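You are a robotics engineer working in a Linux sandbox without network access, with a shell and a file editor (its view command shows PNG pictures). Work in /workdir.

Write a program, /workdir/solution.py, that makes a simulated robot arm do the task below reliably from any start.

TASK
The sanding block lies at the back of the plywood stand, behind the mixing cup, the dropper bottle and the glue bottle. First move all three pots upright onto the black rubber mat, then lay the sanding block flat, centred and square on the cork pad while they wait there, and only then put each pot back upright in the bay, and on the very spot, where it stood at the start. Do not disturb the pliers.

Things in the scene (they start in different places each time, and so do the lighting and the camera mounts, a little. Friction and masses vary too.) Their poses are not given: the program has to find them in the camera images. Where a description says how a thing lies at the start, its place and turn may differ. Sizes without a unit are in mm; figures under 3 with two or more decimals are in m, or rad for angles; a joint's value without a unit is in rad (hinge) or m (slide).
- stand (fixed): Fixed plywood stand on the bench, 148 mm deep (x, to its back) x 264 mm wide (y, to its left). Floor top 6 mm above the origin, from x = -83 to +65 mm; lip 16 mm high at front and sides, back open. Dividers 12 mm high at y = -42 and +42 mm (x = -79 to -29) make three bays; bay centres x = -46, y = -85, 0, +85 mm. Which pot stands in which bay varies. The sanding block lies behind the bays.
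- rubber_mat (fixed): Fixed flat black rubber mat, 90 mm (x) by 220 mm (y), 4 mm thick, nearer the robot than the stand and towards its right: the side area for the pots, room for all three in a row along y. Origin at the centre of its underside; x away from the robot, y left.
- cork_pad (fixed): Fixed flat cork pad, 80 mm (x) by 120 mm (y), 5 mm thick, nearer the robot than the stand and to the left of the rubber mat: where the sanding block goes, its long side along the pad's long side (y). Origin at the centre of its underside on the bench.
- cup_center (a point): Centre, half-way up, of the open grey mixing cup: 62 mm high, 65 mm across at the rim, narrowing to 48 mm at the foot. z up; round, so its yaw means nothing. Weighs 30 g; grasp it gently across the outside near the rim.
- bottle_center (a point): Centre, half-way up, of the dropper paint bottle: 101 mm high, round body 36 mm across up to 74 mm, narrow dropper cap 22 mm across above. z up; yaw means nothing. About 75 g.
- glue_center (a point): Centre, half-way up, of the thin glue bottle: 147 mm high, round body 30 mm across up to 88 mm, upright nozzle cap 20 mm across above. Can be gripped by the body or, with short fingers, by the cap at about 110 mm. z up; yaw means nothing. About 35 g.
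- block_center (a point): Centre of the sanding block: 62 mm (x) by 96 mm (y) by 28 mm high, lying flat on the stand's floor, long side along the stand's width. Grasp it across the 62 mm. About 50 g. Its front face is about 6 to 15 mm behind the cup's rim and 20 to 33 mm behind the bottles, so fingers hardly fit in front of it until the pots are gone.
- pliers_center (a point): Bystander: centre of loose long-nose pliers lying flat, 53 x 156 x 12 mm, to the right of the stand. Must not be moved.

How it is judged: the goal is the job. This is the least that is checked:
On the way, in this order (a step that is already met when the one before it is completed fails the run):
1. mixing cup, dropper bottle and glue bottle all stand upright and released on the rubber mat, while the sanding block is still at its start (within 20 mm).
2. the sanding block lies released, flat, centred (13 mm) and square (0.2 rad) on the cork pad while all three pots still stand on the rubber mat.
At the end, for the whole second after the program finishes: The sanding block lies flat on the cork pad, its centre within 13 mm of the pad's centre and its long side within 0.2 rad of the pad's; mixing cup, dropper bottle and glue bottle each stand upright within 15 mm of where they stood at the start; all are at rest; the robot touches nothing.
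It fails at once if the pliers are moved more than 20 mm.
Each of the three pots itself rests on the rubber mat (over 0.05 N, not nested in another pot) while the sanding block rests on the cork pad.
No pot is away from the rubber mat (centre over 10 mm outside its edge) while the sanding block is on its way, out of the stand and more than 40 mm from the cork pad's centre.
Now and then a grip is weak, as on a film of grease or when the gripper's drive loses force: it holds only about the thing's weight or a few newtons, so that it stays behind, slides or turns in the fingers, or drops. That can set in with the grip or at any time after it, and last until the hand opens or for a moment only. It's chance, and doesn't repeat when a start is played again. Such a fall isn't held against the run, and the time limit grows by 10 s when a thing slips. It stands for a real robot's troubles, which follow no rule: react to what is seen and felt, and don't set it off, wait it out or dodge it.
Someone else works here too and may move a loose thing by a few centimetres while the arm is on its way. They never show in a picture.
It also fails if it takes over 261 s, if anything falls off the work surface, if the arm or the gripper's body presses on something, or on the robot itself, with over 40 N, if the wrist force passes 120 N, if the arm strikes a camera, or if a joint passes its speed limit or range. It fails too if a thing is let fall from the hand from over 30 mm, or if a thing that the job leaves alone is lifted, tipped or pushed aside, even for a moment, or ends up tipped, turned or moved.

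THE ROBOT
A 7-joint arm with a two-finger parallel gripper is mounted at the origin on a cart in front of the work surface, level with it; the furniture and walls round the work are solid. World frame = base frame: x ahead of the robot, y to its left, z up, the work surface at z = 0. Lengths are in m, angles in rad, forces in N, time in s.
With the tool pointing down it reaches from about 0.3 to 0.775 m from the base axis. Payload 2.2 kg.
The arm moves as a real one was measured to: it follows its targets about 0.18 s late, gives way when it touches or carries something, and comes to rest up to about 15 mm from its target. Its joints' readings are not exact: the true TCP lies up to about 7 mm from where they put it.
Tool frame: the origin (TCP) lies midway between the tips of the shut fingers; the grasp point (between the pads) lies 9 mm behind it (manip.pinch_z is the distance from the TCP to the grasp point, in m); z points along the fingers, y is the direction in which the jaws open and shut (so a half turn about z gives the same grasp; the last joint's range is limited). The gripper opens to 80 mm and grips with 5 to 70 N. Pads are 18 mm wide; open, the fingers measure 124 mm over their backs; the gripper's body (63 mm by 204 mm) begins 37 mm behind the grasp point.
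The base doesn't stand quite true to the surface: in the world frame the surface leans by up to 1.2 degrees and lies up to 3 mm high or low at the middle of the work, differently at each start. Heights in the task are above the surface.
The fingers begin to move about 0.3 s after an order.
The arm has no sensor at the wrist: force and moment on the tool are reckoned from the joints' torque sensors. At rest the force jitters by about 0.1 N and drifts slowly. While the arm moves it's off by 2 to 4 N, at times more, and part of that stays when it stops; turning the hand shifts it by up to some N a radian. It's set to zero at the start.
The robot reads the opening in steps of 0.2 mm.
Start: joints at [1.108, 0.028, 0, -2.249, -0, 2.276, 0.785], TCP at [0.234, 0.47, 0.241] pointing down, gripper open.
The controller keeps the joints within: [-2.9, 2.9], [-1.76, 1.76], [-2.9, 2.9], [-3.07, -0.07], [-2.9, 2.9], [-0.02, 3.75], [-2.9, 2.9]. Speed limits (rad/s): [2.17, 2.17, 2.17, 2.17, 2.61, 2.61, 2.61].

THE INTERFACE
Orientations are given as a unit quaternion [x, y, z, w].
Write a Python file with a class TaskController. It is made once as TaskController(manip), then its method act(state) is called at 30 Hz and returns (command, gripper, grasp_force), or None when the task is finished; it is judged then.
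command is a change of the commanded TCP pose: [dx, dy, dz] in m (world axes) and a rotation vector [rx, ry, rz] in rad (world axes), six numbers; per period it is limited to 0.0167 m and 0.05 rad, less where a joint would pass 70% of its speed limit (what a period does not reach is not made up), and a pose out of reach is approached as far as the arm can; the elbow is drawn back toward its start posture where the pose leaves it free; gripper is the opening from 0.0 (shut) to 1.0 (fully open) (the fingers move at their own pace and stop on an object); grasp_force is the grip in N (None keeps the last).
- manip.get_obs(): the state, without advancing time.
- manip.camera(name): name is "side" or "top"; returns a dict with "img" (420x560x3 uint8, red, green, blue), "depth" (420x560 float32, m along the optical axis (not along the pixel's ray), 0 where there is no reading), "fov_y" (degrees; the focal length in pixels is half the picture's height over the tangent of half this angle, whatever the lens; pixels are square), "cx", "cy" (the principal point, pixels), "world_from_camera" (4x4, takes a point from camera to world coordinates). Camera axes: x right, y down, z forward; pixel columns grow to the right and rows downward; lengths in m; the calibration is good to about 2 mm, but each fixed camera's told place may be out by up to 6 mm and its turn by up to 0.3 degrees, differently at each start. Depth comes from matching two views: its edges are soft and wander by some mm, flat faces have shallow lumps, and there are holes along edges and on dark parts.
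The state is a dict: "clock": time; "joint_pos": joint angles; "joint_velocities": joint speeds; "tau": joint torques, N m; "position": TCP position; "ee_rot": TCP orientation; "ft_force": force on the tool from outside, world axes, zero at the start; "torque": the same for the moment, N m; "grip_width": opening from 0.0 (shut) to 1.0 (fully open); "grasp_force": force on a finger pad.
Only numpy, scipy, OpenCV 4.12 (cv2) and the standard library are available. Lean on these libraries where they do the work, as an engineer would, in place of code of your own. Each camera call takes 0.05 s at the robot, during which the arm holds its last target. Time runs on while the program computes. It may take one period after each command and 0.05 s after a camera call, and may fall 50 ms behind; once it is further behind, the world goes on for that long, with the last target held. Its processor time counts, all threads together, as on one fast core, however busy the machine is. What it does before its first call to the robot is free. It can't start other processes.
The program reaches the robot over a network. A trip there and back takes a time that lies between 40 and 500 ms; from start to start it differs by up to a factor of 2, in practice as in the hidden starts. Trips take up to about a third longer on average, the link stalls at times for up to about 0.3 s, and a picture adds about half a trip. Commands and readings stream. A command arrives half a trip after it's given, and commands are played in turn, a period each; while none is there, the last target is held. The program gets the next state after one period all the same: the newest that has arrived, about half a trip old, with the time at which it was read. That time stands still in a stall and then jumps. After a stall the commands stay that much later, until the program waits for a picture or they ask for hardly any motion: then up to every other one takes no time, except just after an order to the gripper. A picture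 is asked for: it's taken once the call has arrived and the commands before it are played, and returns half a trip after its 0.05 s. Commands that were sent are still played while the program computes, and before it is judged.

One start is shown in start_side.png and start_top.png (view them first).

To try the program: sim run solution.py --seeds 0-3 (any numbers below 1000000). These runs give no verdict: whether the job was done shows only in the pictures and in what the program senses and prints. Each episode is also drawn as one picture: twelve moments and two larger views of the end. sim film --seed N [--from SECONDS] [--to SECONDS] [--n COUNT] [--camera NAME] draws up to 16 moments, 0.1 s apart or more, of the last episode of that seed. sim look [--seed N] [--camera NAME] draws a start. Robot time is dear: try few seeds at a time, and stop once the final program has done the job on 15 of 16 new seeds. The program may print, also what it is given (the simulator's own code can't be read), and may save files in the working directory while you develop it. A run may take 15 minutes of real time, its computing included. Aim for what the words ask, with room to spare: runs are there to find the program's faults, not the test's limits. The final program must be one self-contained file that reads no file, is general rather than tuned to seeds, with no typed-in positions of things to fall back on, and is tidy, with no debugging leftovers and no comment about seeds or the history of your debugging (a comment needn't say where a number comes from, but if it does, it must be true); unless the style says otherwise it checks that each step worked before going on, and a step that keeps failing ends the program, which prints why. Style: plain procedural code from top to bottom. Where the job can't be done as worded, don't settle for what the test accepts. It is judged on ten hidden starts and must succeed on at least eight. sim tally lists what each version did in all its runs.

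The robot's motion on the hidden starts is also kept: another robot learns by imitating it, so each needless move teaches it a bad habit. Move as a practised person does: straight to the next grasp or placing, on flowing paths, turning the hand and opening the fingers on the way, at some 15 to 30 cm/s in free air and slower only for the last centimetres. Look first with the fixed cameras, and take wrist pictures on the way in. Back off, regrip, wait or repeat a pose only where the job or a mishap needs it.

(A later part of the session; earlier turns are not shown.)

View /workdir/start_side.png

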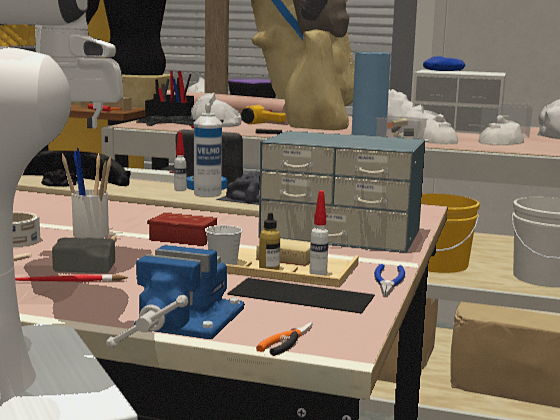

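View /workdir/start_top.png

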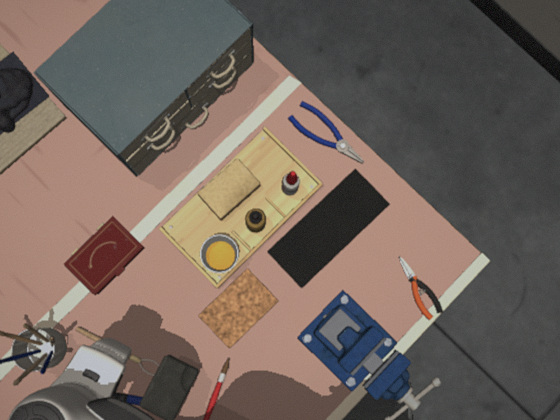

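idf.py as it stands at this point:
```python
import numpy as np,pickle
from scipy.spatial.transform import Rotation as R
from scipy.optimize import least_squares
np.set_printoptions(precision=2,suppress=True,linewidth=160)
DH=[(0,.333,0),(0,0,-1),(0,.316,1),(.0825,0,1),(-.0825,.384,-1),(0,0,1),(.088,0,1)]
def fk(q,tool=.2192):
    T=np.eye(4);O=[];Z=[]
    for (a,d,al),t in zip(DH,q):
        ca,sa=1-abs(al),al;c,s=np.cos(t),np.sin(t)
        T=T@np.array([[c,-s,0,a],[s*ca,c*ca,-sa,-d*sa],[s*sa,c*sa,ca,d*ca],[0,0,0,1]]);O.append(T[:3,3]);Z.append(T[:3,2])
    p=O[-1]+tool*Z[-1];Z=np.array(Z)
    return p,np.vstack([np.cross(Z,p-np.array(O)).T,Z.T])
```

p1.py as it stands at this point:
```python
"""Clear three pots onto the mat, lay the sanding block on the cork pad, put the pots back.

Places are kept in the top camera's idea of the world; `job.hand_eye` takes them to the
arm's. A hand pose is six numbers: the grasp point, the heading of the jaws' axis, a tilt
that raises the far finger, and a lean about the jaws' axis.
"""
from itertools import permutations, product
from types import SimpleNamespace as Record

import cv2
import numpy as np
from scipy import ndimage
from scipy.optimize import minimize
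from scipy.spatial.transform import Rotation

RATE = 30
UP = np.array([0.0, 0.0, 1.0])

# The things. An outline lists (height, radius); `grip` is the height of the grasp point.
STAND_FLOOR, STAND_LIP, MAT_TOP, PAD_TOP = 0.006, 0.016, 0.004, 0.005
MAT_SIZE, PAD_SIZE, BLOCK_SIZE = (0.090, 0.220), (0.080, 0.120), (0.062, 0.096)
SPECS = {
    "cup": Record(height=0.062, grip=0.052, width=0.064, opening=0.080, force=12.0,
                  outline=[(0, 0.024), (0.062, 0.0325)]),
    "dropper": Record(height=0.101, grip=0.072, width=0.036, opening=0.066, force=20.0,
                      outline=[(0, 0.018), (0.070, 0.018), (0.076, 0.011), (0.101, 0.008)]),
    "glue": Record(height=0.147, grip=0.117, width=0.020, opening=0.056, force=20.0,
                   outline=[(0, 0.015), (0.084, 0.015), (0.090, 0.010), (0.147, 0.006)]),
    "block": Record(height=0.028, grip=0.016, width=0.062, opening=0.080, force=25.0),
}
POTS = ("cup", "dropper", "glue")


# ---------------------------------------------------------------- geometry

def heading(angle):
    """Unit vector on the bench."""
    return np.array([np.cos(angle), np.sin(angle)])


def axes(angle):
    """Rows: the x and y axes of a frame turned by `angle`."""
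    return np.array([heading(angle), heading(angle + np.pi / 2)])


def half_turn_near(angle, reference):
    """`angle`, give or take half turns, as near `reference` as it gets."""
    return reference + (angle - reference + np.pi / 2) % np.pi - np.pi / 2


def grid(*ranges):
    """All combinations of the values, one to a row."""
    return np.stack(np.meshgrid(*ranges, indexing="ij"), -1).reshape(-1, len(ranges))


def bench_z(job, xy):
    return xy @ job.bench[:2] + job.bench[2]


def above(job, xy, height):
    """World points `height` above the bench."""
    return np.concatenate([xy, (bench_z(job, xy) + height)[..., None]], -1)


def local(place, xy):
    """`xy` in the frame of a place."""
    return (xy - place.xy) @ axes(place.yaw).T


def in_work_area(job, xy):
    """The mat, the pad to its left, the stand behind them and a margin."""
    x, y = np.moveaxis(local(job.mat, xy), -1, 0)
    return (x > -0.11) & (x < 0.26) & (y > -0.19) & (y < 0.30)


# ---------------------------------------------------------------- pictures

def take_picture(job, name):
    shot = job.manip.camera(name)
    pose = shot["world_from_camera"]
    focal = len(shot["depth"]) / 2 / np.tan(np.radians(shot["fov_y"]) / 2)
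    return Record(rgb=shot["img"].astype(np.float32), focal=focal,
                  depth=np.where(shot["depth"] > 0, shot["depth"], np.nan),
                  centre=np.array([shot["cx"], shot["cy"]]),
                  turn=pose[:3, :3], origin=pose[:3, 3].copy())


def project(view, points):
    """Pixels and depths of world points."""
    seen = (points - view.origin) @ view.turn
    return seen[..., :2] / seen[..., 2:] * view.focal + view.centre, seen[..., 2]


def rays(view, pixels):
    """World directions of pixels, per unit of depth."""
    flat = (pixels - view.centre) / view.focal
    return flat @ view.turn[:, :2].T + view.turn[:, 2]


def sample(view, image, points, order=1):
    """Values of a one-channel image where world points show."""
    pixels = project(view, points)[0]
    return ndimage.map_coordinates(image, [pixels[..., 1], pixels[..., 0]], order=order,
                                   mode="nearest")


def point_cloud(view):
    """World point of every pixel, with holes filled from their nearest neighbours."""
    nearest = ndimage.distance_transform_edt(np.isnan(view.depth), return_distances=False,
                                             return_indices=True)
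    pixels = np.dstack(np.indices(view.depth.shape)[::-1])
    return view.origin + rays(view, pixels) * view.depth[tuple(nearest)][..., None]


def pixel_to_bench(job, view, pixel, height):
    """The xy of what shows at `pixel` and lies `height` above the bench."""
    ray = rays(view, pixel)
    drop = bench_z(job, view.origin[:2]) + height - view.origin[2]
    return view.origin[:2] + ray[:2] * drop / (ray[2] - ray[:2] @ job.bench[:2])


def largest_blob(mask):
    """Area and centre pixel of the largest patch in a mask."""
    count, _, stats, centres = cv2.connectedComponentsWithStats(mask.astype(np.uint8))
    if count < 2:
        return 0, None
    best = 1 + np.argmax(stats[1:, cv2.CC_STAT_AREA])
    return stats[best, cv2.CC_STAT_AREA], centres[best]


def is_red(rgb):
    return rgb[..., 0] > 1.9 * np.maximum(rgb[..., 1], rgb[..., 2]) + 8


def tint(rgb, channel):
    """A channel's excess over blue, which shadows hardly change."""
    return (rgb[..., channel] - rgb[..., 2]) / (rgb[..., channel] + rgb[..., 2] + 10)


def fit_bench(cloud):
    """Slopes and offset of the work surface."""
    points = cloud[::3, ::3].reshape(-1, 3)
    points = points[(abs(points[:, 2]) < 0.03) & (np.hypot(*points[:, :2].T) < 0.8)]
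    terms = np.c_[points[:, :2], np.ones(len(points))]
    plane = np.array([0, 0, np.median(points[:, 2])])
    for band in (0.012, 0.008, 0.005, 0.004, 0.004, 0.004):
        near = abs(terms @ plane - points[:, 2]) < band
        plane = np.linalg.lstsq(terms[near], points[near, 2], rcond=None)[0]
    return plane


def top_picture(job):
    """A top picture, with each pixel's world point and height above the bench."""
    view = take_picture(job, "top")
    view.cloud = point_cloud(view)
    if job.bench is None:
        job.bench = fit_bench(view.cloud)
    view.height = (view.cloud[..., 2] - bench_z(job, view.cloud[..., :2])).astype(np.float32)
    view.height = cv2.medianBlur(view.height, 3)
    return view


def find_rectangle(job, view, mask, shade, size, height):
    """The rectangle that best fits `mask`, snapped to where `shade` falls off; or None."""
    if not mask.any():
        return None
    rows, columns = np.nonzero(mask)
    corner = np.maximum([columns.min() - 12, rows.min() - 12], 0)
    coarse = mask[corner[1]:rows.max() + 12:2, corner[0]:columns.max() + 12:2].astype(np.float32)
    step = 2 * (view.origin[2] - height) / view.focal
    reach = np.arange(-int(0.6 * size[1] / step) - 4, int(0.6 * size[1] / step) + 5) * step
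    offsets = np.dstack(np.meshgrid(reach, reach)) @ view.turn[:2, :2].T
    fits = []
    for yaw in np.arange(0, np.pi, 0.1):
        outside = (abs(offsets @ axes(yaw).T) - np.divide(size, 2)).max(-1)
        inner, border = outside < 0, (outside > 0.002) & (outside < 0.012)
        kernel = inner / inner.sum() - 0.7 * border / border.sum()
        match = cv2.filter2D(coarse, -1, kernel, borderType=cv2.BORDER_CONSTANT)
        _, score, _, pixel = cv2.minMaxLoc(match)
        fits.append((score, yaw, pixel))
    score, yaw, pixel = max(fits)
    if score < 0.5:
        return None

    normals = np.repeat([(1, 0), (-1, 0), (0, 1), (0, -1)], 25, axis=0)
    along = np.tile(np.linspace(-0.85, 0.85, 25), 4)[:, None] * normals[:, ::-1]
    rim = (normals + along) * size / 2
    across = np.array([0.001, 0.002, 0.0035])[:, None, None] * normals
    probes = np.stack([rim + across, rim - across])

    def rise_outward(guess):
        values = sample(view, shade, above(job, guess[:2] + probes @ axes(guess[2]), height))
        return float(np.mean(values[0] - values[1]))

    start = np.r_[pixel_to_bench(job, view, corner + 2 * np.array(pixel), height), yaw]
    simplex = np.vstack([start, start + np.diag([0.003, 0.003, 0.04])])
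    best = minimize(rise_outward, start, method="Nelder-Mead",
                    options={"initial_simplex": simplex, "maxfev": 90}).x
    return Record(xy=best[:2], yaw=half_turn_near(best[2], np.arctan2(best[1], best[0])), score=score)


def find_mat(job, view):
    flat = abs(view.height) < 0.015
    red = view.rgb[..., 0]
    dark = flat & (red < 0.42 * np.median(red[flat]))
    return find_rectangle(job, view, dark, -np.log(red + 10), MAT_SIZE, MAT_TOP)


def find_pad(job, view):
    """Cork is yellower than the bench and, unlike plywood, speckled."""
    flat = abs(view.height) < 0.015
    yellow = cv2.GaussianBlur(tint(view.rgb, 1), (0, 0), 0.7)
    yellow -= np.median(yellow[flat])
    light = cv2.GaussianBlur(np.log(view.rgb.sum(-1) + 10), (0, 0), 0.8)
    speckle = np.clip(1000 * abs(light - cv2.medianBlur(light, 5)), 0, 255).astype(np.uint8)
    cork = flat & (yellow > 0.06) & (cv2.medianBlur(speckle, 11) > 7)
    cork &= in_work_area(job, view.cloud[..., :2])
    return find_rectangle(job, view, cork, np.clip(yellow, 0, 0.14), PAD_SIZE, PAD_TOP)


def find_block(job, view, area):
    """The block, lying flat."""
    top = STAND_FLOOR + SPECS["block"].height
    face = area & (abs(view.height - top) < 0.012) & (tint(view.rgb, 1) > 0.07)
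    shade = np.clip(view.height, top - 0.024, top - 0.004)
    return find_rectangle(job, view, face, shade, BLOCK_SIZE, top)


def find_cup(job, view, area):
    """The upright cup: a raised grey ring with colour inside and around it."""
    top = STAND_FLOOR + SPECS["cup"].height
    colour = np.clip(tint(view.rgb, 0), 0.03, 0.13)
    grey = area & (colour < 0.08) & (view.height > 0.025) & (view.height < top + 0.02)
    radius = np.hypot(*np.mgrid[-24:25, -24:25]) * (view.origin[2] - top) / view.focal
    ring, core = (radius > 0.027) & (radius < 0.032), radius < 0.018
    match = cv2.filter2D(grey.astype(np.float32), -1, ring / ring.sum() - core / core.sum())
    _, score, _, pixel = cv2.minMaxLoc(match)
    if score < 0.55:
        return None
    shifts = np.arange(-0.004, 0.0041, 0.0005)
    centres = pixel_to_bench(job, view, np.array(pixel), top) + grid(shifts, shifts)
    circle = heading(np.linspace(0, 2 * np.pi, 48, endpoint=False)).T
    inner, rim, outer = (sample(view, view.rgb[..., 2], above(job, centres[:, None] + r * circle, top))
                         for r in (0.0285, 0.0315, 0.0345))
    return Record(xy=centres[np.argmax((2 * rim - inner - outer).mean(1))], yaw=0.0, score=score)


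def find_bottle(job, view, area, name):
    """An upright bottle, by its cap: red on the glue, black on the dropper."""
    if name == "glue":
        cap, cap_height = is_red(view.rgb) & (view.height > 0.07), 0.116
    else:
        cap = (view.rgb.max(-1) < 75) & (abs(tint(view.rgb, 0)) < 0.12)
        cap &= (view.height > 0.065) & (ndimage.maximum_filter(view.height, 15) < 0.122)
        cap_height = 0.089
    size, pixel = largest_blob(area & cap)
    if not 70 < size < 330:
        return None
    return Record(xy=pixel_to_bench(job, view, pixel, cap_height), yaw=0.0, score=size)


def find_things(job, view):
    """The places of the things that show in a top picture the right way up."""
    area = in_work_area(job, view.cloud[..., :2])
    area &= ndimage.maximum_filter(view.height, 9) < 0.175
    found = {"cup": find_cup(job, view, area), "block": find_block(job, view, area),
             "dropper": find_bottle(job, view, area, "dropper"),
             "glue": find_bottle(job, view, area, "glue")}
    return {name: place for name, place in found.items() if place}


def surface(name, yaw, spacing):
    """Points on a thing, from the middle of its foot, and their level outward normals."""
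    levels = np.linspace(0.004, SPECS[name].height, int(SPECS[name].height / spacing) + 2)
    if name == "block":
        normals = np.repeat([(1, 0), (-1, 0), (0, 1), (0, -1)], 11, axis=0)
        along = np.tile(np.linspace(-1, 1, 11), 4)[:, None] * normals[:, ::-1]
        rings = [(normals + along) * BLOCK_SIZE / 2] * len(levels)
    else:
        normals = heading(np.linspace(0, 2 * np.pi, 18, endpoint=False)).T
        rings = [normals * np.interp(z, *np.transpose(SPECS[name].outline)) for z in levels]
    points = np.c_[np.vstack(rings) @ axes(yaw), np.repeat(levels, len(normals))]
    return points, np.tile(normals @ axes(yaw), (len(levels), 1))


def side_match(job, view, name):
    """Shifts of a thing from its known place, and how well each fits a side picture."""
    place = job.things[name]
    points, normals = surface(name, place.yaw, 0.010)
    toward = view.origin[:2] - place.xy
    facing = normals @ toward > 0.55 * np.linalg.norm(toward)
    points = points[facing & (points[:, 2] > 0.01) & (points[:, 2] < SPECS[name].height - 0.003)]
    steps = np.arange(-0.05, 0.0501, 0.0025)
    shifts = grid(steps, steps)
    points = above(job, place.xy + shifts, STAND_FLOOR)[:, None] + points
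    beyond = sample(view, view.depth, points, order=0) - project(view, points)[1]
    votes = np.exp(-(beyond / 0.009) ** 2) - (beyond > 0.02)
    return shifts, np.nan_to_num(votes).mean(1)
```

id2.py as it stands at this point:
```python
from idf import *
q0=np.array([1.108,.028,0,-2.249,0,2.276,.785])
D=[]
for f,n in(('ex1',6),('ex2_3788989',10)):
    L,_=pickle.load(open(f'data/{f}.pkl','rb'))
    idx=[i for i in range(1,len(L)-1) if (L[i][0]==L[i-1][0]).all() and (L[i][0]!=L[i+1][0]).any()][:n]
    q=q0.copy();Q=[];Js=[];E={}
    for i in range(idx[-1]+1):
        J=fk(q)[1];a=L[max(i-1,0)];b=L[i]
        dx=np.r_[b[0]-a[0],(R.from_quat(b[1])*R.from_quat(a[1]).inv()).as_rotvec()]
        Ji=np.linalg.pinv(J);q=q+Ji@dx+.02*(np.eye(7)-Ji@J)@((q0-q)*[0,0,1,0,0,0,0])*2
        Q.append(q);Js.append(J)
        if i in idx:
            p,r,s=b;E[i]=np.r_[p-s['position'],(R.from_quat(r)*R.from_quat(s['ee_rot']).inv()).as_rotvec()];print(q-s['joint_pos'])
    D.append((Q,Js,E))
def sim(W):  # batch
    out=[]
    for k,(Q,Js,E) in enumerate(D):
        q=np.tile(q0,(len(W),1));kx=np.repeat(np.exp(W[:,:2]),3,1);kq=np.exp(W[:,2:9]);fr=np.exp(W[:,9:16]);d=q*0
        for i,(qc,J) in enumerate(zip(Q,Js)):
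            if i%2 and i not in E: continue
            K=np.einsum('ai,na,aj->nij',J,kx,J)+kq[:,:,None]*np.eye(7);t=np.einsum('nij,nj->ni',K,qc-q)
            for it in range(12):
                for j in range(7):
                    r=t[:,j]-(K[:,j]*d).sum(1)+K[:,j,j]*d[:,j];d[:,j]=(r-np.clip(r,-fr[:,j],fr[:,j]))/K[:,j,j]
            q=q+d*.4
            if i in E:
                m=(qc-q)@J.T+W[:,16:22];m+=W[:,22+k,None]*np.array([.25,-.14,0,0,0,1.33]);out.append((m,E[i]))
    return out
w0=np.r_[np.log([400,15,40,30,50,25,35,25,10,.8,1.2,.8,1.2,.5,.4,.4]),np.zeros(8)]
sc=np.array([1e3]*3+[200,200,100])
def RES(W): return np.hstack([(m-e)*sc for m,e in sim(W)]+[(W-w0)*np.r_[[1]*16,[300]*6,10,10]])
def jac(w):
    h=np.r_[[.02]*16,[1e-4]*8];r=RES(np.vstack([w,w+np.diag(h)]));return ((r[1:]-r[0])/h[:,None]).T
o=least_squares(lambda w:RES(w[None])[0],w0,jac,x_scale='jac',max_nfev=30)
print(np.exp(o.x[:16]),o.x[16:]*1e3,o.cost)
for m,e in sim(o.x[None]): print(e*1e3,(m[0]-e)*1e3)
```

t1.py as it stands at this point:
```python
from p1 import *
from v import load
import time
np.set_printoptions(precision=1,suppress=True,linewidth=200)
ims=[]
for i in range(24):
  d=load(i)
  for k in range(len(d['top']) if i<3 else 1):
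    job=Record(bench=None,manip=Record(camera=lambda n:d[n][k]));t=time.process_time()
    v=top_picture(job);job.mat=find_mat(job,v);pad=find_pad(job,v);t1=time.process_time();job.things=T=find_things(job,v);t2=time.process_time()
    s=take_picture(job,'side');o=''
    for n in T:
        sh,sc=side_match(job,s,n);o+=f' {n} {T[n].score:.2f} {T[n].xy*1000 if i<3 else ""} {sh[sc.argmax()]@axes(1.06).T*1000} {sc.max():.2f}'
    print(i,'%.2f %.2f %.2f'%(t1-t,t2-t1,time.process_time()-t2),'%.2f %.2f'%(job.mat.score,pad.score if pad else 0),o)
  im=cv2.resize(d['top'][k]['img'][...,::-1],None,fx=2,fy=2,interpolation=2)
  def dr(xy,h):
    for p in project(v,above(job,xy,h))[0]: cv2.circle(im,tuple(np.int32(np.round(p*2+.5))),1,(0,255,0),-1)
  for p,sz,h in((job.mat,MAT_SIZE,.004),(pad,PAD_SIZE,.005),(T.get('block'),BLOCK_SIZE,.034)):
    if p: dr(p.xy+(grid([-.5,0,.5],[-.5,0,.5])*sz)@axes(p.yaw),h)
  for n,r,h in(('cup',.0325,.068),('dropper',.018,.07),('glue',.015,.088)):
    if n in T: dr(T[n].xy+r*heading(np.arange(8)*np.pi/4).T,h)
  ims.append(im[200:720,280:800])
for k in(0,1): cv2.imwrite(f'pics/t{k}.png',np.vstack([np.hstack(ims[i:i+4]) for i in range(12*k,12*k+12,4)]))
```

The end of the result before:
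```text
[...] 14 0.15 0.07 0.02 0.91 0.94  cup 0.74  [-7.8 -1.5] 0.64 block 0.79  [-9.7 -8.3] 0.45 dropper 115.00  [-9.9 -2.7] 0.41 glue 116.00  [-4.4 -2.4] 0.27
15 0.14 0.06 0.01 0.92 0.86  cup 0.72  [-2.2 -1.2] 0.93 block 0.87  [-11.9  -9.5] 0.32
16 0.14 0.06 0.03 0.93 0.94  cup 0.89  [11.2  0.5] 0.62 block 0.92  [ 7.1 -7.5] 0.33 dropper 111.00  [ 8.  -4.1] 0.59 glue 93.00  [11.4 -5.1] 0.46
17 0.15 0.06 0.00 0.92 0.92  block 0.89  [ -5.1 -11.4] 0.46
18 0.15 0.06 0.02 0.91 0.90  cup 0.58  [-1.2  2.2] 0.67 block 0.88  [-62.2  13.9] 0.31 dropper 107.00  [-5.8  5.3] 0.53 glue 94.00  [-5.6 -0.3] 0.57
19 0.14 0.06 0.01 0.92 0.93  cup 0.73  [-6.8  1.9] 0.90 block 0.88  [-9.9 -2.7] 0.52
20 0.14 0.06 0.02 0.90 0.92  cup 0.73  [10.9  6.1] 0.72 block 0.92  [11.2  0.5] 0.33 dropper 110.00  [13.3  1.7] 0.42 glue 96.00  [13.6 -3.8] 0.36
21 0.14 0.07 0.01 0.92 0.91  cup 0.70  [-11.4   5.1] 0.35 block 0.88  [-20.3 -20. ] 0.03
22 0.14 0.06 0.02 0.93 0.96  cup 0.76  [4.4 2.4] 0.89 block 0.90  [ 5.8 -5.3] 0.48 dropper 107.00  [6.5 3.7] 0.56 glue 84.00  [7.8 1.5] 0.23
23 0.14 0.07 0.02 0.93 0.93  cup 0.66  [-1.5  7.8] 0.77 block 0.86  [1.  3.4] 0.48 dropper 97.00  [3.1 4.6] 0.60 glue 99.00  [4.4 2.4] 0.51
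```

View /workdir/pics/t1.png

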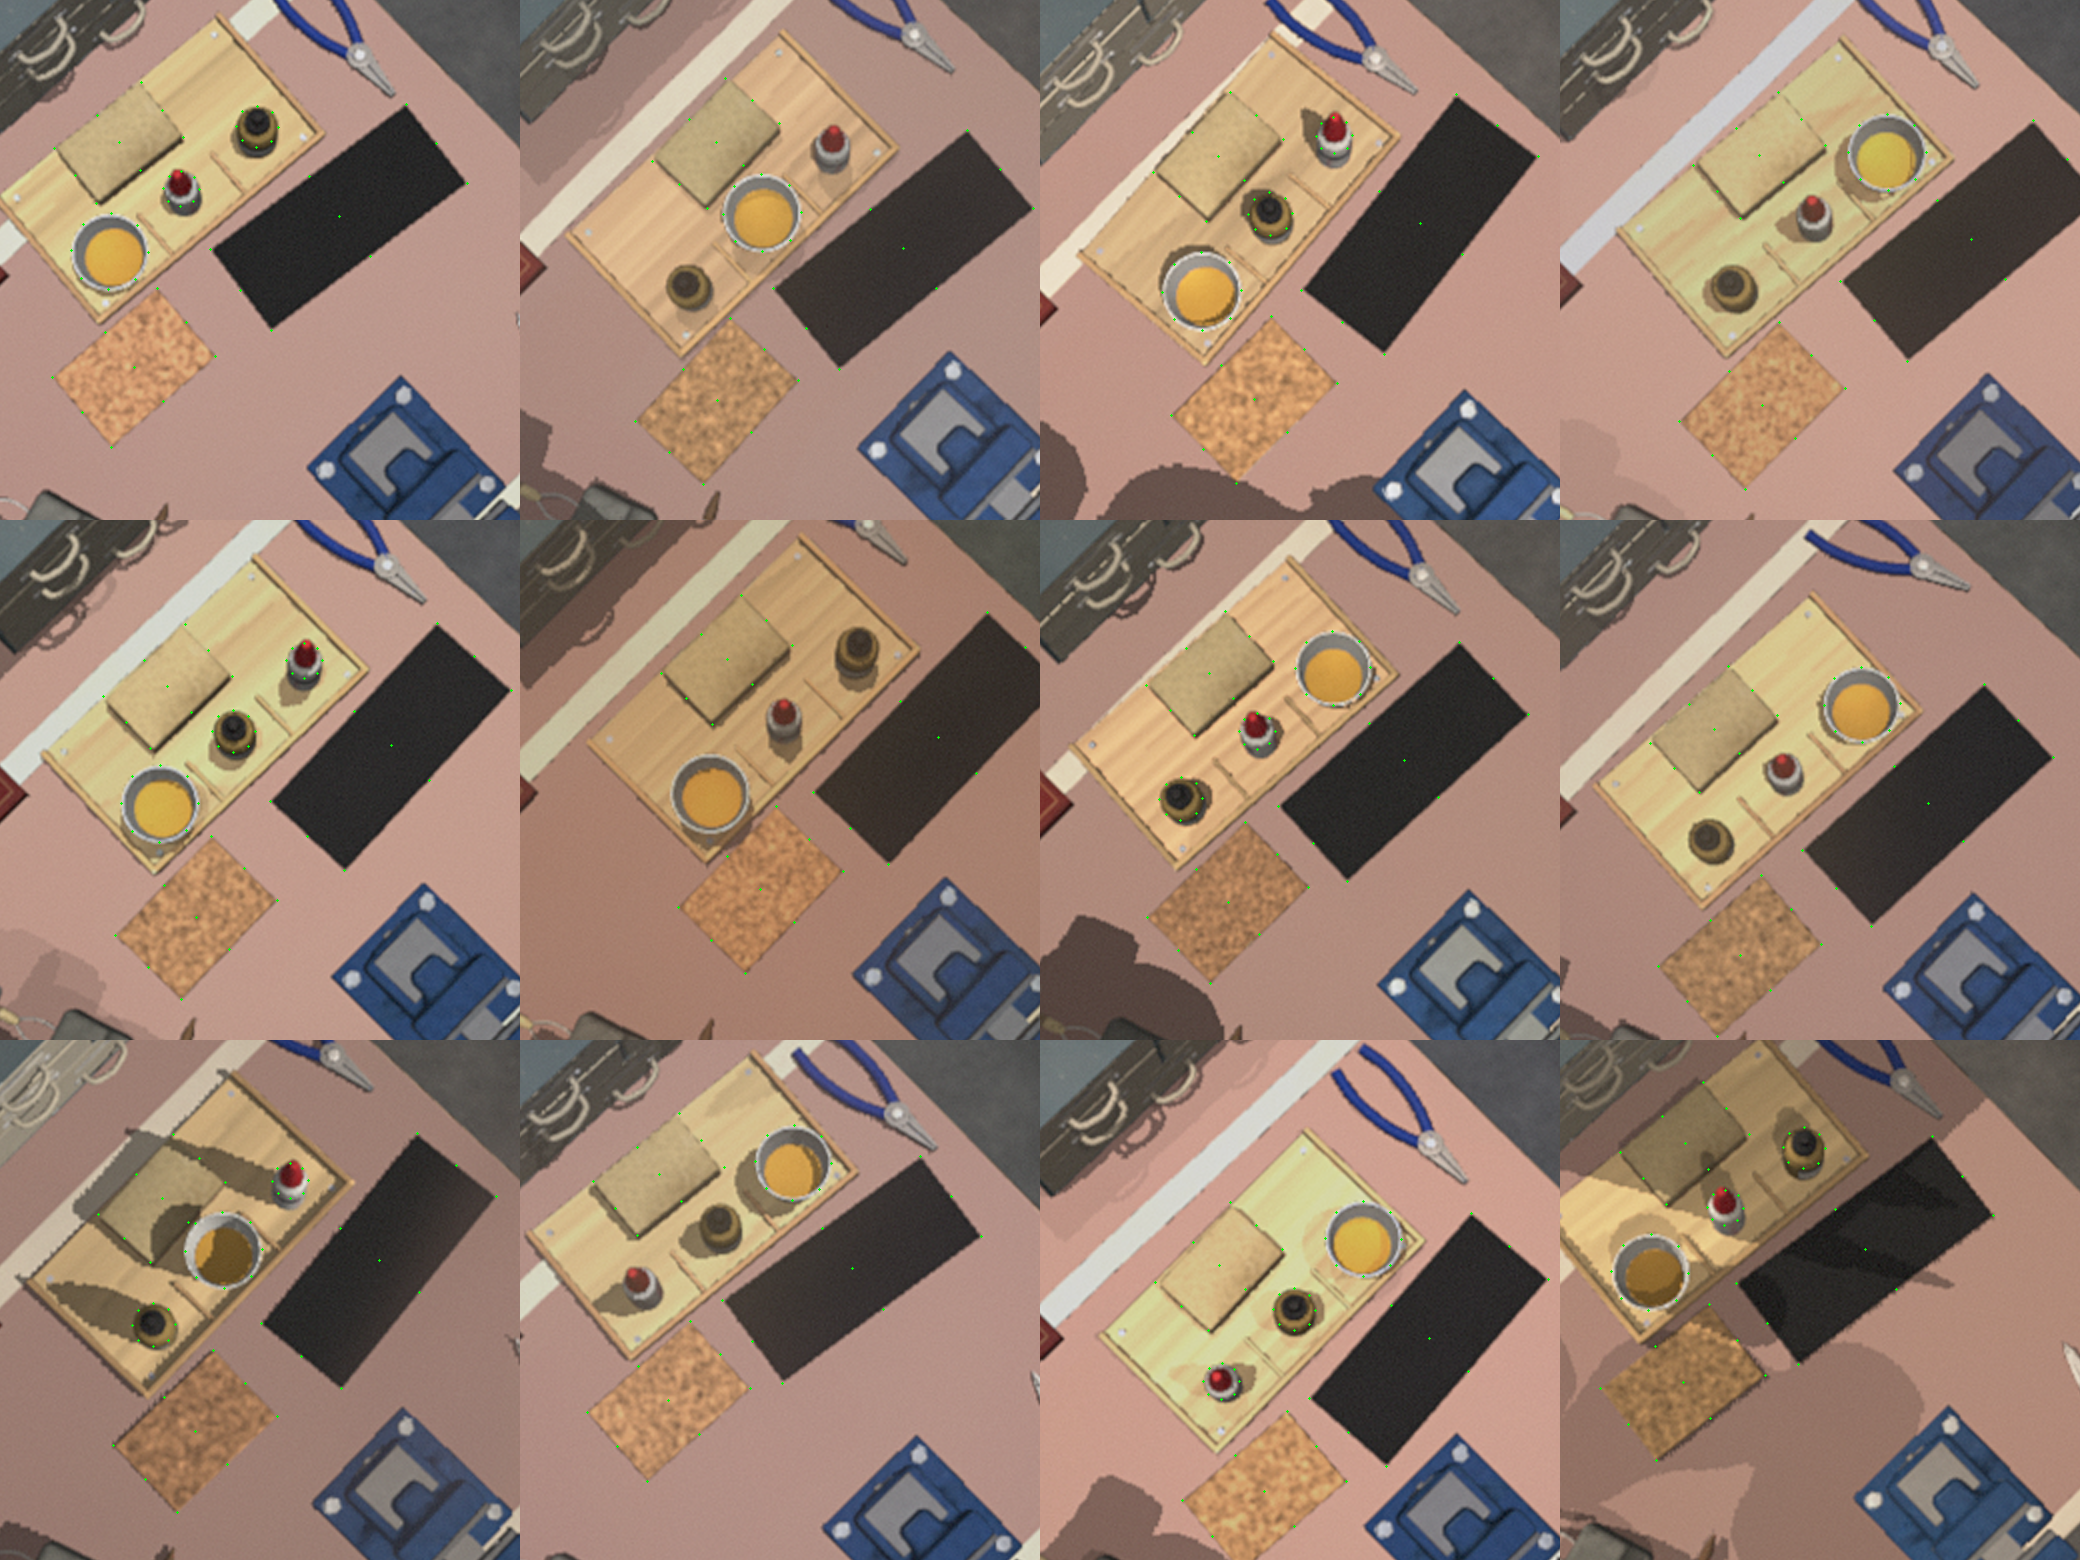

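```bash
cd /workdir; python3 - <<'E'
s=open('p1.py').read()
a=s.index('def find_cup');b=s.index('def find_things')
s=s[:a]+'''def snap_rings(job, view, shade, xy, rings):
    """The centre near `xy` with the largest sum of `shade` on (radius, height, weight) rings."""
    shifts = np.arange(-0.007, 0.0071, 0.0007)
    centres = xy + grid(shifts, shifts)
    circle = heading(np.linspace(0, 2 * np.pi, 32, endpoint=False)).T
    total = sum(weight * sample(view, shade, above(job, centres[:, None] + radius * circle, height))
                for radius, height, weight in rings)
    return centres[np.argmax(total.sum(1))]


def find_cup(job, view, area):
    """The upright cup: a raised grey ring round a yellow core, with a bright rim."""
    top = STAND_FLOOR + SPECS["cup"].height
    warmth = tint(view.rgb, 0)
    warmth -= np.median(warmth[abs(view.height) < 0.015])
    grey = area & (warmth < -0.03) & (view.height > 0.025) & (view.height < top + 0.02)
    radius = np.hypot(*np.mgrid[-24:25, -24:25]) * (view.origin[2] - top) / view.focal
    ring, core = (radius > 0.027) & (radius < 0.032), radius < 0.018
    match = cv2.filter2D(grey.astype(np.float32), -1, ring / ring.sum() - core / core.sum())
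    _, score, _, pixel = cv2.minMaxLoc(match)
    if score < 0.55:
        return None
    rings = [(0.0285, top, -1), (0.0315, top, 2), (0.0345, top, -1)]
    xy = pixel_to_bench(job, view, np.array(pixel), top)
    return Record(xy=snap_rings(job, view, view.rgb[..., 2], xy, rings), yaw=0.0, score=score)


def find_bottle(job, view, area, name):
    """An upright bottle: a slim peak, its cap red on the glue and black on the dropper."""
    labels, count = ndimage.label(view.height > 0.06)
    for label, box in enumerate(ndimage.find_objects(labels), 1):
        patch = labels[box] == label
        heights = view.height[box][patch]
        if not 80 < len(heights) < 700 or not 0.08 < heights.max() < 0.17:
            continue
        cap = patch & (view.height[box] >= np.sort(heights)[-50])
        if not area[box][cap].all():
            continue
        xy = view.cloud[box][cap].mean(0)[:2]
        is_glue = heights.max() > 0.116
        if name == "glue" and is_glue:
            rings = [(0.008, 0.100, 1), (0.012, 0.100, -1), (0.004, 0.125, 1)]
            return Record(xy=snap_rings(job, view, redness(view.rgb), xy, rings), yaw=0.0, score=heights.max()*1000)
        if name == "dropper" and not is_glue:
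            rings = [(0.009, 0.088, -1), (0.013, 0.088, 1)]
            return Record(xy=snap_rings(job, view, tint(view.rgb, 1), xy, rings), yaw=0.0, score=heights.max()*1000)
    return None


'''+s[b:]
a=s.index('def is_red');b=s.index('def tint')
s=s[:a]+'''def redness(rgb):
    return (rgb[..., 0] - rgb[..., 1]) / (rgb[..., 0] + rgb[..., 1] + 10)


'''+s[b:]
s=s.replace("labels, count = ndimage.label(view.height > 0.06)","labels = ndimage.label(view.height > 0.06)[0]")
open('p1.py','w').write(s)
E
sed -i 's/fx=2,fy=2/fx=4,fy=4/;s/p\*2+.5/p*4+1.5/;s/im\[200:720,280:800\]/cv2.getRectSubPix(im,(520,520),tuple(project(v,above(job,np.mean([T[n].xy for n in POTS],0),.07))[0]*4))/;s/),1,(0,255/),2,(0,255/' t1.py;  OMP_NUM_THREADS=1 python3 t1.py
cat > t2.py <<'E'
from p1 import *
import pickle
from idf import fk,DH
np.set_printoptions(precision=1,suppress=True,linewidth=200)
for f in('ex1','ex2_3317339','ex2_3788989'):
  print(f)
  for st,top,side in pickle.load(open(f'data/{f}.pkl','rb'))[1]:
    job=Record(bench=None,manip=Record(camera=lambda n:dict(top=top,side=side)[n]))
    v=top_picture(job);Rt=Rotation.from_quat(st['ee_rot']);R6=Rt*Rotation.from_euler('z',np.pi/4-st['joint_pos'][6])
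    P=(v.cloud-st['position'])@R6.as_matrix()
    m=(np.hypot(P[...,0],P[...,1])<.028)&(abs(P[...,2]+.3)<.04)
    if m.sum()<900: continue
    w=np.linalg.lstsq(np.c_[P[m][:,:2],np.ones(m.sum())],P[m][:,2],rcond=None)[0]
    g=v.rgb.mean(-1);c=heading(np.linspace(0,6.283,48,endpoint=False)).T
    def cost(x):
        o=0
        for dr,sg in((-.0012,1),(.0012,-1)):
            xy=c*(x[2:4]+dr);o+=sg*np.log(sample(v,g,st['position']+R6.apply(np.c_[xy+x[:2],(xy+x[:2])@w[:2]+w[2]]))+10).mean()
        return o
    G=np.c_[grid(*[np.arange(-.016,.016,.001)]*2)];x=min((np.r_[a,.031,.031] for a in G),key=cost)
    x=minimize(cost,x,method='Nelder-Mead',options=dict(initial_simplex=np.vstack([x,x+np.eye(4)*.001]),xatol=1e-5)).x
    print(w*1e3,x*1e3,R6.apply(np.r_[x[:2],0])*1e3,round(cost(x),2))
E
python3 t2.py
```

View /workdir/pics/t1.png

```text
0 0.16 0.06 0.02 0.93 0.94  cup 0.89 [593.7 200.6] [3.1 4.6] 0.75 block 0.86 [581.8 329.3] [ 5.8 -5.3] 0.40 dropper 100.45 [486.  330.1] [3.1 4.6] 0.43 glue 139.78 [539.8 268.1] [4.4 2.4] 0.51
0 0.15 0.06 0.02 0.93 0.93  cup 0.89 [593.7 200.6] [-2.4  4.4] 0.71 block 0.88 [582.3 330.1] [ -0.4 -14.6] 0.35 dropper 100.99 [486.3 330.3] [0.7 9. ] 0.35 glue 140.02 [539.8 268. ] [6.5 3.7] 0.36
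0 0.15 0.06 0.02 0.93 0.94  cup 0.85 [593.7 200.6] [-0.3  5.6] 0.79 block 0.88 [581.9 328.3] [ 9.  -0.7] 0.45 dropper 102.63 [486.3 330.2] [5.3 5.8] 0.32 glue 136.83 [539.4 267.7] [3.1 4.6] 0.36
1 0.15 0.06 0.02 0.92 0.92  cup 0.83 [531.5 264.1] [ -2.9 -10.2] 0.86 block 0.87 [579.1 320.9] [  3.9 -12.1] 0.24 dropper 102.80 [597.2 209.9] [ -5.1 -11.4] 0.53 glue 144.32 [466.1 322. ] [-0.7 -9. ] 0.34
1 0.15 0.06 0.02 0.92 0.93  cup 0.90 [531.5 264.3] [ -5.1 -11.4] 0.86 block 0.89 [580.4 319.6] [ -4.8 -17. ] 0.22 dropper 100.96 [597.  209.3] [ -5.1 -11.4] 0.53 glue 142.66 [466.5 322.2] [-1.9 -6.8] 0.23
1 0.14 0.05 0.02 0.92 0.93  cup 0.88 [531.5 264.3] [ -5.1 -11.4] 0.89 block 0.87 [579.2 320.8] [  0.5 -11.2] 0.25 dropper 101.73 [597.5 209.3] [ -2.9 -10.2] 0.58 glue 142.81 [466.4 322. ] [  0.5 -11.2] 0.35
2 0.14 0.05 0.02 0.93 0.96  cup 0.72 [523.6 258.2] [1.9 6.8] 0.79 block 0.91 [579.9 306.9] [ -9.2 -19.5] 0.32 dropper 97.62 [577.9 192.1] [5.3 5.8] 0.54 glue 141.33 [466.8 320.1] [6.5 3.7] 0.18
2 0.15 0.06 0.03 0.93 0.96  cup 0.80 [523.6 258.2] [1.9 6.8] 0.86 block 0.91 [581.8 305.6] [ 2.9 10.2] 0.32 dropper 99.57 [578.1 191.9] [4.4 2.4] 0.57 glue 143.04 [466.4 320.6] [5.3 5.8] 0.30
2 0.15 0.06 0.03 0.93 0.96  cup 0.79 [523.6 258.2] [1.9 6.8] 0.74 block 0.90 [579.9 305.3] [-4.4 -2.4] 0.33 dropper 99.39 [577.7 192.1] [3.1 4.6] 0.59 glue 139.83 [466.4 320.7] [6.5 3.7] 0.29
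3 0.15 0.06 0.03 0.92 0.90  cup 0.77  [5.3 5.8] 0.32 block 0.87  [ 2.7 -9.9] 0.36 dropper 101.43  [5.6 0.3] 0.47 glue 141.93  [12.4 -1.7] 0.32
4 0.15 0.05 0.03 0.93 0.92  cup 0.80  [ 3.7 -6.5] 0.91 block 0.89  [-10.5 -37.4] 0.36 dropper 100.05  [ 2.4 -4.4] 0.68 glue 140.94  [ 1.2 -2.2] 0.39
5 0.15 0.06 0.02 0.92 0.93  cup 0.84  [3.1 4.6] 0.86 block 0.87  [ -7.  -18.2] 0.35 dropper 101.29  [-0.3  5.6] 0.39 glue 137.61  [5.3 5.8] 0.54
6 0.15 0.06 0.03 0.93 0.90  cup 0.81  [15.5  3. ] 0.55 block 0.90  [ -4.  -33.8] 0.44 dropper 103.06  [12.4 -1.7] 0.62 glue 141.24  [12.4 -1.7] 0.61
7 0.15 0.06 0.02 0.94 0.93  cup 0.81  [6.3 9.3] 0.48 block 0.88  [5.3 5.8] 0.35 dropper 99.60  [7.5 7.1] 0.61 glue 142.41  [4.1 8. ] 0.59
8 0.15 0.06 0.03 0.93 0.94  cup 0.93  [ 3.4 -1. ] 0.21 block 0.91  [ -2.9 -10.2] 0.46 dropper 101.45  [-1.  -3.4] 0.50 glue 142.14  [-1.  -3.4] 0.47
9 0.14 0.06 0.02 0.92 0.95  cup 0.75  [-0.5 11.2] 0.83 block 0.89  [-1.5  7.8] 0.21 dropper 100.71  [-3.  15.5] 0.50 glue 139.53  [-2.7  9.9] 0.36
10 0.14 0.06 0.02 0.93 0.96  cup 0.82  [4.4 2.4] 0.91 block 0.93  [ -5.8 -20.4] 0.34 dropper 102.20  [3.1 4.6] 0.37 glue 139.23  [2.2 1.2] 0.48
11 0.15 0.05 0.02 0.93 0.92  cup 0.81  [11.4 -5.1] 0.91 block 0.95  [  9.5 -11.9] 0.21 dropper 100.79  [11.4 -5.1] 0.67 glue 142.96  [11.2  0.5] 0.23
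12 0.14 0.05 0.02 0.91 0.94  cup 0.83  [-1.5  7.8] 0.60 block 0.86  [ 0. -0.] 0.42 dropper 103.33  [0.7 9. ] 0.52 glue 136.33  [1.9 6.8] 0.50
13 0.14 0.06 0.02 0.93 0.91  cup 0.82  [-3.7  6.5] 0.80 block 0.88  [-8.   4.1] 0.31 dropper 97.56  [-3.7  6.5] 0.39 glue 140.25  [-0.3  5.6] 0.50
14 0.14 0.06 0.02 0.91 0.94  cup 0.81  [-4.4 -2.4] 0.66 block 0.79  [-9.7 -8.3] 0.45 dropper 99.20  [-4.4 -2.4] 0.42 glue 139.42  [-5.6 -0.3] 0.26
15 0.15 0.05 0.02 0.92 0.86  cup 0.75  [-2.2 -1.2] 0.89 block 0.87  [-11.9  -9.5] 0.32 dropper 99.27  [ 3.4 -1. ] 0.38 glue 139.29  [ 0. -0.] 0.40
16 0.14 0.05 0.02 0.93 0.94  cup 0.91  [11.2  0.5] 0.60 block 0.92  [ 7.1 -7.5] 0.33 dropper 101.45  [ 6.8 -1.9] 0.57 glue 142.21  [14.6 -0.4] 0.45
17 0.14 0.05 0.02 0.92 0.92  cup 0.98  [ 3.4 -1. ] 0.73 block 0.89  [ -5.1 -11.4] 0.46 dropper 101.01  [ 1.2 -2.2] 0.61 glue 140.60  [ 8.  -4.1] 0.45
18 0.14 0.05 0.02 0.91 0.90  cup 0.67  [-1.2  2.2] 0.68 block 0.88  [-62.2  13.9] 0.31 dropper 104.33  [-5.8  5.3] 0.54 glue 137.53  [-8.   4.1] 0.59
19 0.14 0.05 0.02 0.92 0.93  cup 0.79  [-6.8  1.9] 0.89 block 0.88  [-9.9 -2.7] 0.52 dropper 97.23  [1.  3.4] 0.22 glue 138.15  [-3.4  1. ] 0.60
20 0.14 0.05 0.02 0.90 0.92  cup 0.77  [9.9 2.7] 0.74 block 0.92  [11.2  0.5] 0.33 dropper 103.26  [11.2  0.5] 0.42 glue 136.79  [14.6 -0.4] 0.38
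21 0.14 0.06 0.02 0.92 0.91  cup 0.74  [-11.4   5.1] 0.35 block 0.88  [-20.3 -20. ] 0.03 dropper 98.68  [-9.   0.7] 0.26 glue 138.06  [-2.4  4.4] -0.04
22 0.14 0.05 0.03 0.93 0.96  cup 0.79  [4.4 2.4] 0.89 block 0.90  [ 5.8 -5.3] 0.48 dropper 103.92  [6.5 3.7] 0.56 glue 142.23  [7.8 1.5] 0.25
23 0.14 0.06 0.02 0.93 0.93  cup 0.74  [-1.5  7.8] 0.79 block 0.86  [1.  3.4] 0.48 dropper 99.32  [3.1 4.6] 0.64 glue 138.63  [1.9 6.8] 0.53
ex1
[ 159.6   13.7 -296.1] [ 3.3  3.1 33.4 33.5] [ 4.3 -1.4  0.1] -0.74
[ 150.6  -10.1 -295.8] [ 2.6  2.3 33.1 33.4] [ 3.2 -1.4  0. ] -0.69
[ 178.1   15.1 -296.8] [ 2.2  0.6 33.2 33.5] [ 2.3 -0.3 -0. ] -0.66
[ 146.8  -19.7 -296.8] [ 2.1  0.4 33.2 33.2] [ 2.2 -0.1 -0. ] -0.63
[ 165.7   -8.7 -296. ] [ 3.3  4.6 33.  29.5] [ 4.5 -3.5 -0.1] -0.39
[ 138.   -12.6 -295.3] [ 2.7  5.7 32.3 29.3] [ 5.2 -3.6 -0.1] -0.39
[ 164.6   17.2 -296. ] [ 3.1  5.  33.2 33.6] [ 5.2 -2.6 -0. ] -0.73
ex2_3317339
[ 205.9   48.9 -293.8] [-0.4  2.4 34.  34.1] [ 1.9 -1.5 -0. ] -0.45
[ 183.4   13.6 -292.8] [-0.9  1.6 33.9 33.4] [ 0.2 -1.8  0. ] -0.68
[ 177.5   -1.9 -292.2] [-2.  -0.3 33.3 33.5] [-2.  -0.4 -0. ] -0.64
[ 228.5   37.5 -293.3] [-2.   3.4 33.3 29.5] [-1.4 -3.6  0.1] -0.34
ex2_3788989
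[ 152.7   51.6 -302.9] [ 4.6 -0.1 33.7 33.4] [ 3.7  2.7 -0. ] -0.58
[ 159.5   19.6 -302.3] [ 3.4  1.  32.9 28.9] [3.5 0.1 0. ] -0.36
[ 131.    94.9 -302.4] [ 3.2 -0.3 33.1 29.6] [ 3.1  0.8 -0. ] -0.37
```

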